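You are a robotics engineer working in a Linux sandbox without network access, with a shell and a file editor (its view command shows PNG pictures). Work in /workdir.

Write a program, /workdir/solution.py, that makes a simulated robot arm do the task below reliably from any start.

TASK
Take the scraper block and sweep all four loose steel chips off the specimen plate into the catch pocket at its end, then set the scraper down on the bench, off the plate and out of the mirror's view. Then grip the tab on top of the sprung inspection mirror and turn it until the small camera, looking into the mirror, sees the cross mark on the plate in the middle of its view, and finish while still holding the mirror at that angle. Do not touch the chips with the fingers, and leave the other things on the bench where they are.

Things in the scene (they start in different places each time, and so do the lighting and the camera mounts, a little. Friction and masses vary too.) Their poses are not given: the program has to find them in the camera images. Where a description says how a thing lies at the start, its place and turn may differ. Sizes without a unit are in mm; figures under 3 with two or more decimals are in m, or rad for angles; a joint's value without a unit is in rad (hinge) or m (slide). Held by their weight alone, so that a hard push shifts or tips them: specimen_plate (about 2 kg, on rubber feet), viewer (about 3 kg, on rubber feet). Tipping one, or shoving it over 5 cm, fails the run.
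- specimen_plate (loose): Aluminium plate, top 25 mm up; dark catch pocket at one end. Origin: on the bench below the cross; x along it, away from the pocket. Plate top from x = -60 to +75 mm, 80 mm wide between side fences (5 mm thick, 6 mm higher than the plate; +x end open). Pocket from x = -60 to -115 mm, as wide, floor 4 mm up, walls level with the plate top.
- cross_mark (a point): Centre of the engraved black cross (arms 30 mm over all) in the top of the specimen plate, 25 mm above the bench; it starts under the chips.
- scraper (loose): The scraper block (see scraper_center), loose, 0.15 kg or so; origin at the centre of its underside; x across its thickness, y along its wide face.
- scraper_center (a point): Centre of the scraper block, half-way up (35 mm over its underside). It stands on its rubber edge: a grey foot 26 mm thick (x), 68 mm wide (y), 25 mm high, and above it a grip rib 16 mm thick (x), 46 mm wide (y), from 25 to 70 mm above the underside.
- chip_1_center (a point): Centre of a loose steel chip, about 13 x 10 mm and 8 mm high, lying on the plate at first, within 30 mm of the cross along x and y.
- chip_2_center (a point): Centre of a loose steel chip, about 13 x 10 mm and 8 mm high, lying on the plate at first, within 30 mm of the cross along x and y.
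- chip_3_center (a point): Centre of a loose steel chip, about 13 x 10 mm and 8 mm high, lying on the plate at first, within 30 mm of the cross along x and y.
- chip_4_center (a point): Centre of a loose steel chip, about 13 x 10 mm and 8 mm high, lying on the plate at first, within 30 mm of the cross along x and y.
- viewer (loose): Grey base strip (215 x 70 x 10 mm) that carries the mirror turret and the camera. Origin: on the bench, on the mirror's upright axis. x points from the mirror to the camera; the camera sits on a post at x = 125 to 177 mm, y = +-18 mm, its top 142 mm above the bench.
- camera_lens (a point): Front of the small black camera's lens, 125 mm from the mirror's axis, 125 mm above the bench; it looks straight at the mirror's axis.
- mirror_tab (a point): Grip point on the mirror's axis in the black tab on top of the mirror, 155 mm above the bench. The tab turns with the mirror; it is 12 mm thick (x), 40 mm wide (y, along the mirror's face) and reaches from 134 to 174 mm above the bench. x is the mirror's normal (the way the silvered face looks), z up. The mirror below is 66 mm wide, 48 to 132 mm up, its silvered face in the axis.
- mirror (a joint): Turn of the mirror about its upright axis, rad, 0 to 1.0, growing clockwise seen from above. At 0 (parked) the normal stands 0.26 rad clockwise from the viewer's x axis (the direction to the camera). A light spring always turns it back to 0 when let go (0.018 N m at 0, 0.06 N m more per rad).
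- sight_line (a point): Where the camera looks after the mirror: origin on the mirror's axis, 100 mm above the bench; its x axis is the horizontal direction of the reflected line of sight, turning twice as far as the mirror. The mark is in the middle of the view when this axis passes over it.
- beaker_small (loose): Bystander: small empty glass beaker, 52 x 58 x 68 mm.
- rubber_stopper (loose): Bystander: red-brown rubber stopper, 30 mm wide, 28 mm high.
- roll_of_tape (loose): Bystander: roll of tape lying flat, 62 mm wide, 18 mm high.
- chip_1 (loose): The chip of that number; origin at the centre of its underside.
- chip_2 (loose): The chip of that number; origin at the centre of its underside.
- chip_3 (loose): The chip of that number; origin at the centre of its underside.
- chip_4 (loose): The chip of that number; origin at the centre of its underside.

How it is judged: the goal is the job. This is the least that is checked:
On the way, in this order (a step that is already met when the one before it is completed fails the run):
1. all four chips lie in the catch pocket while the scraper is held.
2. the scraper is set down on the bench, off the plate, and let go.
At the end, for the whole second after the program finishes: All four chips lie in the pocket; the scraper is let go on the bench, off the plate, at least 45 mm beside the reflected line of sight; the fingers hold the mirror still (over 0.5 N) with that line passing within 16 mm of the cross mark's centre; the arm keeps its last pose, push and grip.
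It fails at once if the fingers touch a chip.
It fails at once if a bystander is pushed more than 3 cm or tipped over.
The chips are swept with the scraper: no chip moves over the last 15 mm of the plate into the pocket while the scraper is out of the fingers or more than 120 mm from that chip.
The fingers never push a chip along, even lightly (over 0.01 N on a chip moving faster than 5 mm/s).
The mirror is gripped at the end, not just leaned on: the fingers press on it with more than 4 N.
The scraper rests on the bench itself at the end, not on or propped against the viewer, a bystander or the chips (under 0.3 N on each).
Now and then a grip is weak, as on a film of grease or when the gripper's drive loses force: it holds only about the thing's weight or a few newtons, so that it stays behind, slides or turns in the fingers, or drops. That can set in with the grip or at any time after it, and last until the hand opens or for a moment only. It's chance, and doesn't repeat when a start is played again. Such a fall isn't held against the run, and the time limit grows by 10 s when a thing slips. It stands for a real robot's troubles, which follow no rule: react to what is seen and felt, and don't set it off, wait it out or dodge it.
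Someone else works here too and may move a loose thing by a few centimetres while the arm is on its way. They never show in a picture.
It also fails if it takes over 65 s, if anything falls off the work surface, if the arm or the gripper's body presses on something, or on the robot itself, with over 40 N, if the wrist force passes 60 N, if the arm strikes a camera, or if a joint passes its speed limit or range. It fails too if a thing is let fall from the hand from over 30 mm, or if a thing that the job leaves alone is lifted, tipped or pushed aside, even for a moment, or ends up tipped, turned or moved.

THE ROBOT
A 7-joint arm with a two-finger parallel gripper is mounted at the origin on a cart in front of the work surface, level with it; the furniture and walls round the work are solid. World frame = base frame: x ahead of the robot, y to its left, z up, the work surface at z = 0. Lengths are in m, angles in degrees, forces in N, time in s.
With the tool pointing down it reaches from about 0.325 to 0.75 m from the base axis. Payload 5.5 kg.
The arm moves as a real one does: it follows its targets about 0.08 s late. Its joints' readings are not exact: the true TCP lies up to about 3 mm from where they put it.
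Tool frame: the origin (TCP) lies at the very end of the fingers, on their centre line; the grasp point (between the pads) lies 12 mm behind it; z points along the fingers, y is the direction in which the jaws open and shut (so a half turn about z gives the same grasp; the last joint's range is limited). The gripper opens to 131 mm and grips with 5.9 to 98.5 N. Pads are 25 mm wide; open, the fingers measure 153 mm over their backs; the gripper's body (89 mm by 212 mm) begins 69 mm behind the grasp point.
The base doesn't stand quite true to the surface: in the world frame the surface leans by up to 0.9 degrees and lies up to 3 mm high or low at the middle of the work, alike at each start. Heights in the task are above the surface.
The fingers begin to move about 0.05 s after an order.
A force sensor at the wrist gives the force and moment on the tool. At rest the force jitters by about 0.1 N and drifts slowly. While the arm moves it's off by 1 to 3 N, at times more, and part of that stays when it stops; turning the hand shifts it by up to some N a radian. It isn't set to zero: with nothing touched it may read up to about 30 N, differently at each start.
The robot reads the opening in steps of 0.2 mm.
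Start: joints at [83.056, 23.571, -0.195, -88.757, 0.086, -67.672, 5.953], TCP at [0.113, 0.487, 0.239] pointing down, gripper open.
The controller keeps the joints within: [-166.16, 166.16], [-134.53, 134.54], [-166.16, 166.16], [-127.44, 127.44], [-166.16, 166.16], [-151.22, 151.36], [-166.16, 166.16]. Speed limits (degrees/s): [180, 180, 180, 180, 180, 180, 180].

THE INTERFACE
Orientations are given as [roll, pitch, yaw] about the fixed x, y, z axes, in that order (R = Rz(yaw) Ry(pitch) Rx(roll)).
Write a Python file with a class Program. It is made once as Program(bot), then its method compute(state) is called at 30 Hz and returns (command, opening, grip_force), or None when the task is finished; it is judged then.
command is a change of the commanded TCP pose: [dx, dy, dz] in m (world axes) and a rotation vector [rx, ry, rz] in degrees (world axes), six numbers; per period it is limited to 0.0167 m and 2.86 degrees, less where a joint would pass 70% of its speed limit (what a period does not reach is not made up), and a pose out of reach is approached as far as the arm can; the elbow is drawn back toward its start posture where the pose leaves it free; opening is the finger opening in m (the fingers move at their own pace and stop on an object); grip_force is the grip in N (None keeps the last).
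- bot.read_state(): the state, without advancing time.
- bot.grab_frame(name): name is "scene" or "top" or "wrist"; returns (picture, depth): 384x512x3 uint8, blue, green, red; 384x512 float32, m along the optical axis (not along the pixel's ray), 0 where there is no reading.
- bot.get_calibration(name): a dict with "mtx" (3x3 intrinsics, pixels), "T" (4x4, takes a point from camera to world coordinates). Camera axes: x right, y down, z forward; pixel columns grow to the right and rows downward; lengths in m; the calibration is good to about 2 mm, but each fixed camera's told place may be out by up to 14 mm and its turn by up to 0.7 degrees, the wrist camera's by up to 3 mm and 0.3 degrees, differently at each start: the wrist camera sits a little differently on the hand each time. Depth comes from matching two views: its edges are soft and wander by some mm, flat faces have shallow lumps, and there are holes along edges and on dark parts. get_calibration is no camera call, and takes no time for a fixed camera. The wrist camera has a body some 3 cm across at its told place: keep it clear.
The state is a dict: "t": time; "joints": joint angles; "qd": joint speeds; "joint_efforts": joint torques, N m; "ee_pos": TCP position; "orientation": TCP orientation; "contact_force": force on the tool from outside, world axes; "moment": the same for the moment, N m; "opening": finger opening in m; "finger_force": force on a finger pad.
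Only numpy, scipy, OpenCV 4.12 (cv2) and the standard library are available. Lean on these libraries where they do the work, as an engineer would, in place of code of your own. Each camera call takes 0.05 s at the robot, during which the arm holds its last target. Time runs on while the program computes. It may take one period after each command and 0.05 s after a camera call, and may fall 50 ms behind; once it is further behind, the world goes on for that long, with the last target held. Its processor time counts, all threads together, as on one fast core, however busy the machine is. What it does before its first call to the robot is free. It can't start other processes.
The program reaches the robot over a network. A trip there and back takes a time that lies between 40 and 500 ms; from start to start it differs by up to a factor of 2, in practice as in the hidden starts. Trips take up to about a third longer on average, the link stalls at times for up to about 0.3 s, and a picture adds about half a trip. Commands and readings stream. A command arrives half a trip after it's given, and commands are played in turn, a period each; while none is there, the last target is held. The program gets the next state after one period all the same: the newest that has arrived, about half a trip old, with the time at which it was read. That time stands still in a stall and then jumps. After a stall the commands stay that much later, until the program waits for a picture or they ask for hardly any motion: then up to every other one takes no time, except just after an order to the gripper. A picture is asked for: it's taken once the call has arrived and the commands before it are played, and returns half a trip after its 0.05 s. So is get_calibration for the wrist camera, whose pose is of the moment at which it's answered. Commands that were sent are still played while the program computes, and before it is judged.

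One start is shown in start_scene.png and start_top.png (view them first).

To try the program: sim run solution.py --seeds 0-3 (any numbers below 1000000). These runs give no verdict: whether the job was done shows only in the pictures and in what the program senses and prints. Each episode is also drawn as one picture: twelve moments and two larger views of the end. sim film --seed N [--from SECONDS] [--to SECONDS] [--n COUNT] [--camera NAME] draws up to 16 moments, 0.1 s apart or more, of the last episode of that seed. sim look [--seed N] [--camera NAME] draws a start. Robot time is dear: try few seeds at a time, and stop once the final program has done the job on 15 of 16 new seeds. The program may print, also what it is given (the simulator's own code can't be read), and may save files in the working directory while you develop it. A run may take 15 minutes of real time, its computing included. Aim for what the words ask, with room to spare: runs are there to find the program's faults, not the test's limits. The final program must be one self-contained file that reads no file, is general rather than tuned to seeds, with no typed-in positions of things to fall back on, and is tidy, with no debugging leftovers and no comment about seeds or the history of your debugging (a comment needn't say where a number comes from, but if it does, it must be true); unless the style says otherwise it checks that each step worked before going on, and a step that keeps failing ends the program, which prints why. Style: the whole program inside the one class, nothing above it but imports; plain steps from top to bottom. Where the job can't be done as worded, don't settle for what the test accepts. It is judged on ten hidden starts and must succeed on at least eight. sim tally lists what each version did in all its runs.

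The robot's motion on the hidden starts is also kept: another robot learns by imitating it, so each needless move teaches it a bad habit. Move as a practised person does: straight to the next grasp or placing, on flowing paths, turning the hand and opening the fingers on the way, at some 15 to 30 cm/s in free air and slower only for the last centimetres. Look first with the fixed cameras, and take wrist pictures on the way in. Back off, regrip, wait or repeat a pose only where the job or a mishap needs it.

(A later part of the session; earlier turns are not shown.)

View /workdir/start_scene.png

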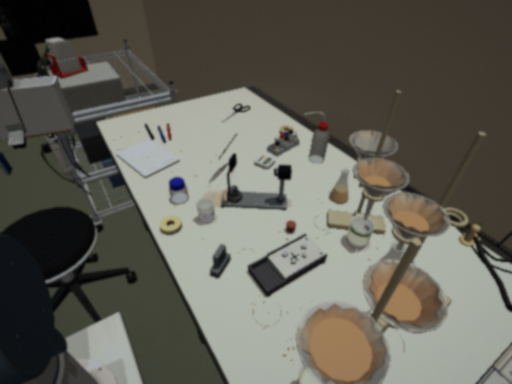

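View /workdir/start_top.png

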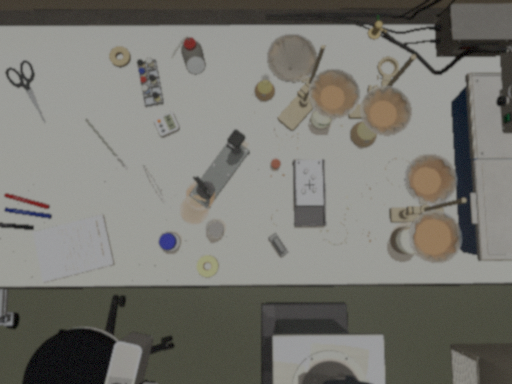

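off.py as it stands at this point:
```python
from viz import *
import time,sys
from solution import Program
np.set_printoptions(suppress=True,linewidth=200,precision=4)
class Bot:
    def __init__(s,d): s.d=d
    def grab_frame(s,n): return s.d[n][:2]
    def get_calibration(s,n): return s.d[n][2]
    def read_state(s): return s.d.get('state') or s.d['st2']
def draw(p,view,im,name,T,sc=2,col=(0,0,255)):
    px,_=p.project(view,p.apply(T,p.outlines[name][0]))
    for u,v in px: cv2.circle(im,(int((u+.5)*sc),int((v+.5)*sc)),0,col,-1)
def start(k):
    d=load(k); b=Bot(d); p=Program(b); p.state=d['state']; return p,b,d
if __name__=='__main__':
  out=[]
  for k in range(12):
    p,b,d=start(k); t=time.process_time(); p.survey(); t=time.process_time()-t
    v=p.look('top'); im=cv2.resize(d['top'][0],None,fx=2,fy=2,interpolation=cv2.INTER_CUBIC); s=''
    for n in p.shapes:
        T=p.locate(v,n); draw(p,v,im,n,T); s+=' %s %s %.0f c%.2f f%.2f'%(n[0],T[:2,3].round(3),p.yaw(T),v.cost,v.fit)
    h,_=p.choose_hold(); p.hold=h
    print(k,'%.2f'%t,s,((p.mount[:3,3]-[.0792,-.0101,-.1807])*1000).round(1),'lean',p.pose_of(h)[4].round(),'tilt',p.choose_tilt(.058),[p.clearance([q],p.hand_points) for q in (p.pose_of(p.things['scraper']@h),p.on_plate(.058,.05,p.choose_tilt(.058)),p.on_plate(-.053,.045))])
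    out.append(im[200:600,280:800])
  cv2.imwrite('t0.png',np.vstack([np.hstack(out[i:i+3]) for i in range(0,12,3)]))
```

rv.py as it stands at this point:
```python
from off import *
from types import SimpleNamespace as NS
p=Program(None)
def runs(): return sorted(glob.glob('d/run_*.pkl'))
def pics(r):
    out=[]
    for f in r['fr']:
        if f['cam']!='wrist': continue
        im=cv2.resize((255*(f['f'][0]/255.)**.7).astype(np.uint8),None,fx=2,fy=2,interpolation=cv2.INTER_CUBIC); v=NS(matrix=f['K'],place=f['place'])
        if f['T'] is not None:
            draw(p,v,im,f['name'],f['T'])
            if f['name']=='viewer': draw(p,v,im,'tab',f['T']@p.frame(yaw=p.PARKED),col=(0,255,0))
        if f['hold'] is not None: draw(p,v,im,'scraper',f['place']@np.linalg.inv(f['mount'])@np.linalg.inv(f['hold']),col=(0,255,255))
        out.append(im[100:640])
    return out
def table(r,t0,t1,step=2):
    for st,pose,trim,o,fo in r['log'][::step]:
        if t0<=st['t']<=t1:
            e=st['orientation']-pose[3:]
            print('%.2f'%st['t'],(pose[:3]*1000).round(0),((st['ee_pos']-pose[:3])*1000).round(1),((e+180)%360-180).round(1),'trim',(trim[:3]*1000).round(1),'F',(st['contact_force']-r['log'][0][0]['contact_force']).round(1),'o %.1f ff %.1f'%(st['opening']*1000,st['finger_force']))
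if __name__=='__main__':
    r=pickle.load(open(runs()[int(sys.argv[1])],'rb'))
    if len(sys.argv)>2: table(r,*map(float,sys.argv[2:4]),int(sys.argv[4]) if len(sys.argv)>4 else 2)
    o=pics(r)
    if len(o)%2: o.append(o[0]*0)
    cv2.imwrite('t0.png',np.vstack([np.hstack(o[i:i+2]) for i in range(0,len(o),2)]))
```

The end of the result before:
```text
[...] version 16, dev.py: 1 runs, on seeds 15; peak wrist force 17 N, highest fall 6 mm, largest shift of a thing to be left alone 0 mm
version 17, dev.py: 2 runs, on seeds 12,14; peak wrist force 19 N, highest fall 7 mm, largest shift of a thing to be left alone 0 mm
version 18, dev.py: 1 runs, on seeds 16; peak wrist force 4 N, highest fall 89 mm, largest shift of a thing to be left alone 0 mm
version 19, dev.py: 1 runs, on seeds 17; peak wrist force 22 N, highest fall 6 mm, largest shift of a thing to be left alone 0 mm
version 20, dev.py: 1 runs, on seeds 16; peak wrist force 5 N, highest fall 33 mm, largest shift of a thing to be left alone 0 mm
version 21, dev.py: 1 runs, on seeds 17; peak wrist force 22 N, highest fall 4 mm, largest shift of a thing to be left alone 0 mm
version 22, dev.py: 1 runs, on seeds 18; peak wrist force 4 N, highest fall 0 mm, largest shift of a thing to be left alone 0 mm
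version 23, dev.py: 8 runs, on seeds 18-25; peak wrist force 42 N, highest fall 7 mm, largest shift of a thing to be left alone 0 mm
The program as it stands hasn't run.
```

```bash
cd /workdir && sed -n 246,256p solution.py; sed -n 716,724p solution.py; cp solution.py v23.py; ls d | head -40; ls pics | head -40; cat inj.txt
```

```bash
cd /workdir && cat > fun.py <<'E'
from off import *
import cv2
out=[]
for k in (13,14,15,6):
    p,b,d=start(k); p.survey()
    sc=cv2.resize(d['scene'][0],None,fx=1.5,fy=1.5,interpolation=cv2.INTER_CUBIC); tp=cv2.resize(d['top'][0][100:320,120:400],(768,576),interpolation=cv2.INTER_CUBIC)
    out.append(np.hstack([sc,tp]))
cv2.imwrite('t0.png',np.vstack(out[:3]))
E
python fun.py
```

View /workdir/t0.png

```text
        scraper = self.tool() @ np.linalg.inv(self.hold)
        x, y, z = (np.linalg.inv(self.things["plate"]) @ scraper)[:3, 3]
        between_fences = abs(y) < 0.006 and self.PLATE_LIP < x < 0.083 and (z < 0.04 or x < -0.045)
        if between_fences and z > 0.02:
            places = np.append(np.arange(min(x, 0.06), self.STROKE_END, -0.01), self.STROKE_END)
            rest = self.things["plate"] @ self.frame(min(places, key=self.choose_tilt), z=self.PLATE_TOP)
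        else:
            rest = scraper if z < 0.004 and scraper[2, 2] > 0.99 else self.free_spot(room=0.015, holds=[self.hold_at(0)])
        # The hand leans 30 degrees at most; from the rest of a turn the scraper rights itself.
        lean = self.pose_of(self.hold)[4]
        left = lean - np.clip(lean, -30, 30)
        # Maps of height and lightness, seen from straight above.
        cell, step = (0.002, 2) if wrist else (0.004, 1)
        seen = view.seen[::step, ::step]
        points, shades = view.points[::step, ::step][seen], view.shade[::step, ::step, 1][seen]
        corner, size = centre - radius - 0.21, int((2 * radius + 0.42) / cell)
        index = ((points[:, :2] - corner) / cell).astype(int)
        inside = np.flatnonzero(((index > 0) & (index < size)).all(axis=1))
        inside = inside[np.argsort(points[inside, 2])]  # the highest point of a cell is written last
        heights, light = np.full(size * size, np.nan, np.float32), np.zeros(size * size, np.float32)
probe.pkl
run_1799214835129347717.pkl
run_1799214962175714834.pkl
run_1799215100899998793.pkl
run_1799215217399666551.pkl
run_1799215217577074697.pkl
run_1799215220333012110.pkl
run_1799215221273453848.pkl
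run_1799215356792077521.pkl
run_1799215358821088542.pkl
run_1799215360276247004.pkl
run_1799215361115869711.pkl
run_1799215459486500750.pkl
run_1799215503030086442.pkl
run_1799215739422348988.pkl
run_1799215764036982711.pkl
run_1799215802944562148.pkl
run_1799215912182707543.pkl
run_1799215924514727742.pkl
run_1799215950845792602.pkl
run_1799215990302702404.pkl
run_1799216058918763875.pkl
run_1799216102627767295.pkl
run_1799216116379374647.pkl
run_1799216242142861237.pkl
run_1799216250400089356.pkl
run_1799216254948422646.pkl
run_1799216274304910910.pkl
run_1799216278400754908.pkl
run_1799216283199937879.pkl
s0_27035.pkl
s10_29404.pkl
s11_68187.pkl
s12_49128.pkl
s13_11211.pkl
s14_69915.pkl
s15_60223.pkl
s1_5210.pkl
s2_55221.pkl
s3_31015.pkl
film_13_1.png
film_14_1.png
film_15_1.png
film_16_1.png
film_20_6.png
film_20_7.png
film_20_8.png
film_20_9.png
film_24_11.png
film_24_3.png
film_24_6.png
film_24_7.png
film_25_0.png
film_26_2.png
film_27_4.png
film_28_5.png
film_29_12.png
film_30_13.png
film_31_14.png
film_32_15.png
film_35_12.png
film_35_14.png
film_36_16.png
film_37_17.png
film_38_16.png
film_39_17.png
film_40_18.png
film_48_18.png
film_48_19.png
film_48_20.png
film_48_21.png
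film_48_22.png
film_48_23.png
film_48_24.png
film_48_25.png
look_1.png
look_2.png
look_3.png
part_0_1.png
part_1_2.png

Dev=Program
class Program(Dev):
    # loosens the fingers for LOOSE periods, DELAY s after the n-th grip; then the force reads FF until the hand opens
    def compute(s,st):
        if not hasattr(s,'n'): s.n=0; s.was=None; s.t0=None; s.over=False; s.k=0
        if s.gripped and not s.was and s.firm:
            s.n+=s.gripped==THICK
            if s.n==1 and s.t0 is None: s.t0=st['t']+DELAY; s.th=s.gripped
        s.was=s.gripped
        act=s.t0 is not None and st['t']>s.t0 and not s.over
        if act:
            s.k+=1
            if s.k==1: print('INJECT',st['t'],st['ee_pos']*1000)
            if s.k>3 and st['opening']>s.th-.001: st=dict(st,finger_force=FF)
        r=Dev.compute(s,st)
        if r and act:
            if r[1]>0: s.over=True
            elif s.k<=LOOSE: r=(r[0],s.th+.0004,5.9)
        return r
```

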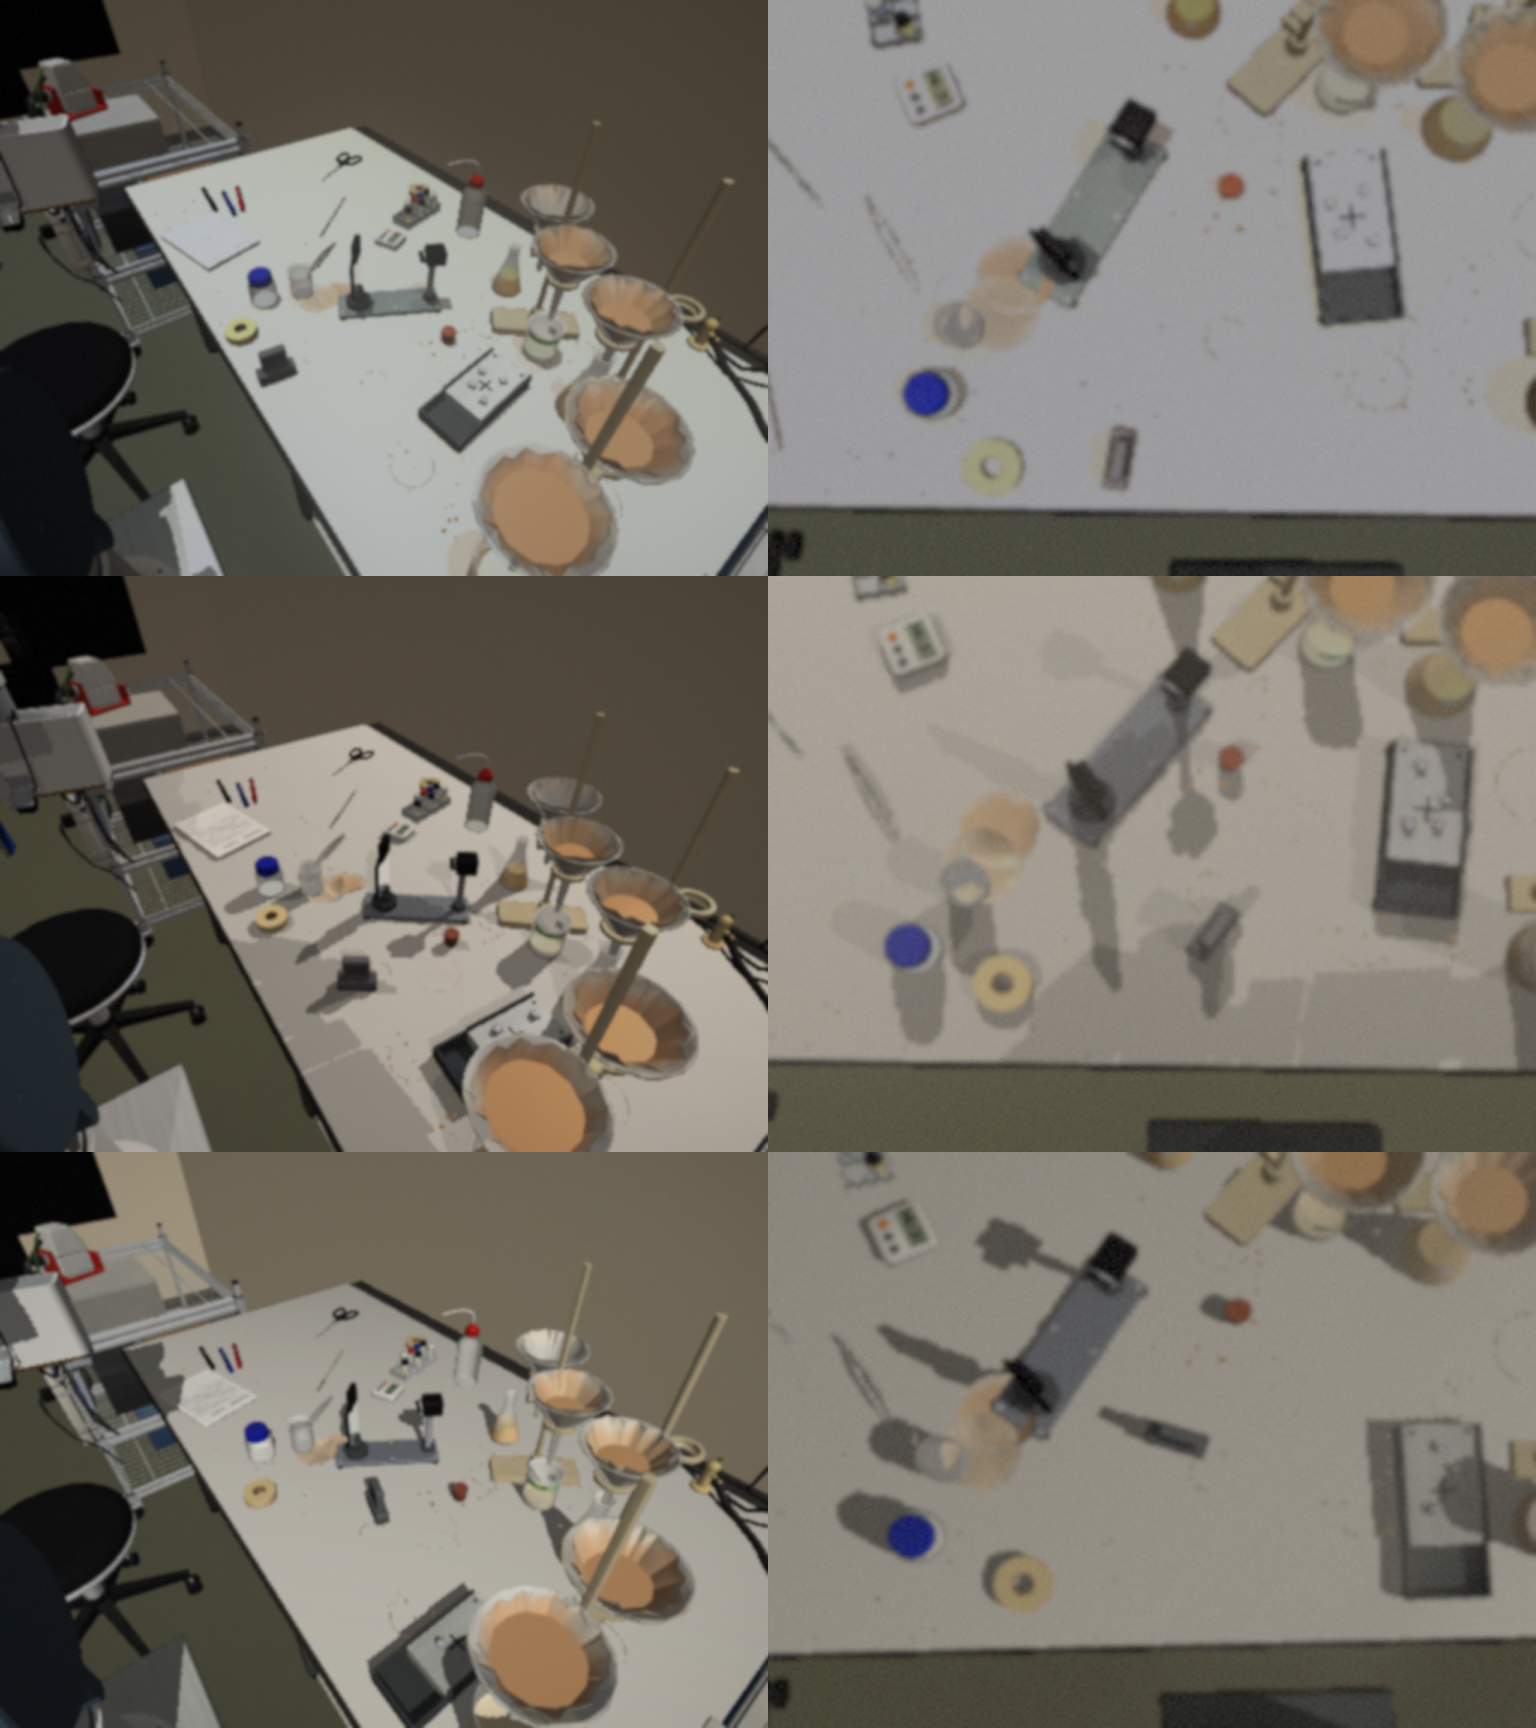

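```bash
cd /workdir && cat > fun2.py <<'E'
from rv import *
seen=set()
for fn in runs():
    r=pickle.load(open(fn,'rb'))
    if 'fr' not in r or 'things' not in r: continue
    pl=[f for f in r['fr'] if f.get('name')=='plate' and f['T'] is not None]
    if not pl: continue
    T=pl[-1]['T']; key=tuple((T[:2,3]*100).round())
    if key in seen: continue
    seen.add(key)
    J=np.array([l[0]['joints'] for l in r['log']]); P=np.array([l[1] for l in r['log']])
    tilt=np.degrees(np.arccos([-p.matrix(q)[2,2] for q in P]))
    print(fn[-12:],T[:2,3].round(3),round(p.yaw(T)),'maxtilt %.0f'%tilt.max(),'j4 %.0f j6 %.0f j5 %.0f'%(J[:,3].min(),J[:,5].max(),abs(J[:,4]).max()))
# funnel shape
ims=np.full((2,500,900,3),255,np.uint8)
top=np.full((800,900,3),255,np.uint8)
allp=[]
for k in range(16):
    q,b,d=start(k); q.survey()
    v=q.look('top'); pts=v.points[v.solid]; pts=pts[(pts[:,2]>.1)&(pts[:,0]>.25)&(pts[:,1]<.2)]
    if k==13:
        for x,y,z in pts: cv2.circle(top,(int((0.3-y)*1000),int((1.0-x)*1000)),1,(0,0,255) if z>.2 else (255,0,0),-1)
        v=q.look('scene'); s=v.points[v.solid]; s=s[(s[:,2]>.01)&(s[:,0]>.25)&(s[:,1]<.2)]
        pickle.dump((pts,s),open('fun.pkl','wb'))
    print(k,q.things['plate'][:2,3].round(3),round(q.yaw(q.things['plate'])))
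for g in range(0,900,100): cv2.line(top,(g,0),(g,800),(200,200,200)); cv2.line(top,(0,g),(900,g),(200,200,200)); cv2.putText(top,'%.1f'%(.3-g/1000),(g,790),0,.5,0); cv2.putText(top,'%.1f'%(1-g/1000),(0,g),0,.5,0)
cv2.imwrite('t0.png',top)
E
python fun2.py
```

View /workdir/t0.png

```text
29347717.pkl [0.52  0.116] 18 maxtilt 1 j4 -103 j6 -42 j5 11
75714834.pkl [0.505 0.135] 16 maxtilt 1 j4 -94 j6 -48 j5 6
99998793.pkl [0.505 0.135] 16 maxtilt 1 j4 -113 j6 -32 j5 12
99666551.pkl [ 0.58  -0.031] -4 maxtilt 35 j4 -113 j6 9 j5 8
77074697.pkl [0.613 0.017] -10 maxtilt 35 j4 -107 j6 5 j5 8
33012110.pkl [ 0.5   -0.085] 11 maxtilt 9 j4 -118 j6 -24 j5 10
73453848.pkl [ 0.492 -0.   ] 11 maxtilt 23 j4 -115 j6 -23 j5 30
92077521.pkl [ 0.467 -0.039] 3 maxtilt 1 j4 -116 j6 -30 j5 8
15869711.pkl [ 0.523 -0.032] -19 maxtilt 15 j4 -111 j6 -28 j5 6
86500750.pkl [0.461 0.072] -19 maxtilt 1 j4 -101 j6 -40 j5 6
30086442.pkl [0.532 0.088] -17 maxtilt 6 j4 -107 j6 -36 j5 6
22348988.pkl [0.57  0.113] -10 maxtilt 6 j4 -108 j6 -35 j5 11
36982711.pkl [0.481 0.028] 14 maxtilt 1 j4 -111 j6 -38 j5 8
44562148.pkl [ 0.486 -0.064] -18 maxtilt 14 j4 -115 j6 -28 j5 11
82707543.pkl [0.478 0.042] 15 maxtilt 1 j4 -117 j6 -30 j5 8
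14727742.pkl [0.555 0.09 ] -13 maxtilt 9 j4 -108 j6 -35 j5 14
45792602.pkl [0.512 0.052] -6 maxtilt 16 j4 -106 j6 -37 j5 15
02702404.pkl [ 0.436 -0.057] -6 maxtilt 24 j4 -121 j6 -27 j5 18
79374647.pkl [ 0.56  -0.027] -17 maxtilt 1 j4 -92 j6 -58 j5 10
42861237.pkl [ 0.454 -0.123] 2 maxtilt 33 j4 -127 j6 -0 j5 42
00089356.pkl [ 0.53 -0.07] -17 maxtilt 15 j4 -112 j6 -25 j5 7
48422646.pkl [0.575 0.056] -17 maxtilt 21 j4 -111 j6 -31 j5 19
04910910.pkl [0.576 0.08 ] -16 maxtilt 15 j4 -110 j6 -34 j5 12
00754908.pkl [ 0.448 -0.025] 1 maxtilt 1 j4 -122 j6 -27 j5 10
0 [0.463 0.072] -20
1 [0.506 0.135] 16
2 [ 0.473 -0.007] -17
3 [ 0.468 -0.039] 4
4 [0.531 0.089] -17
5 [0.527 0.043] -9
6 [ 0.581 -0.031] -5
7 [0.613 0.017] -10
8 [ 0.491 -0.001] 11
9 [ 0.5   -0.085] 11
10 [ 0.518 -0.003] -15
11 [ 0.523 -0.032] -19
12 [0.554 0.09 ] -13
13 [ 0.618 -0.002] 6
14 [ 0.571 -0.099] -5
15 [ 0.454 -0.123] 2
```

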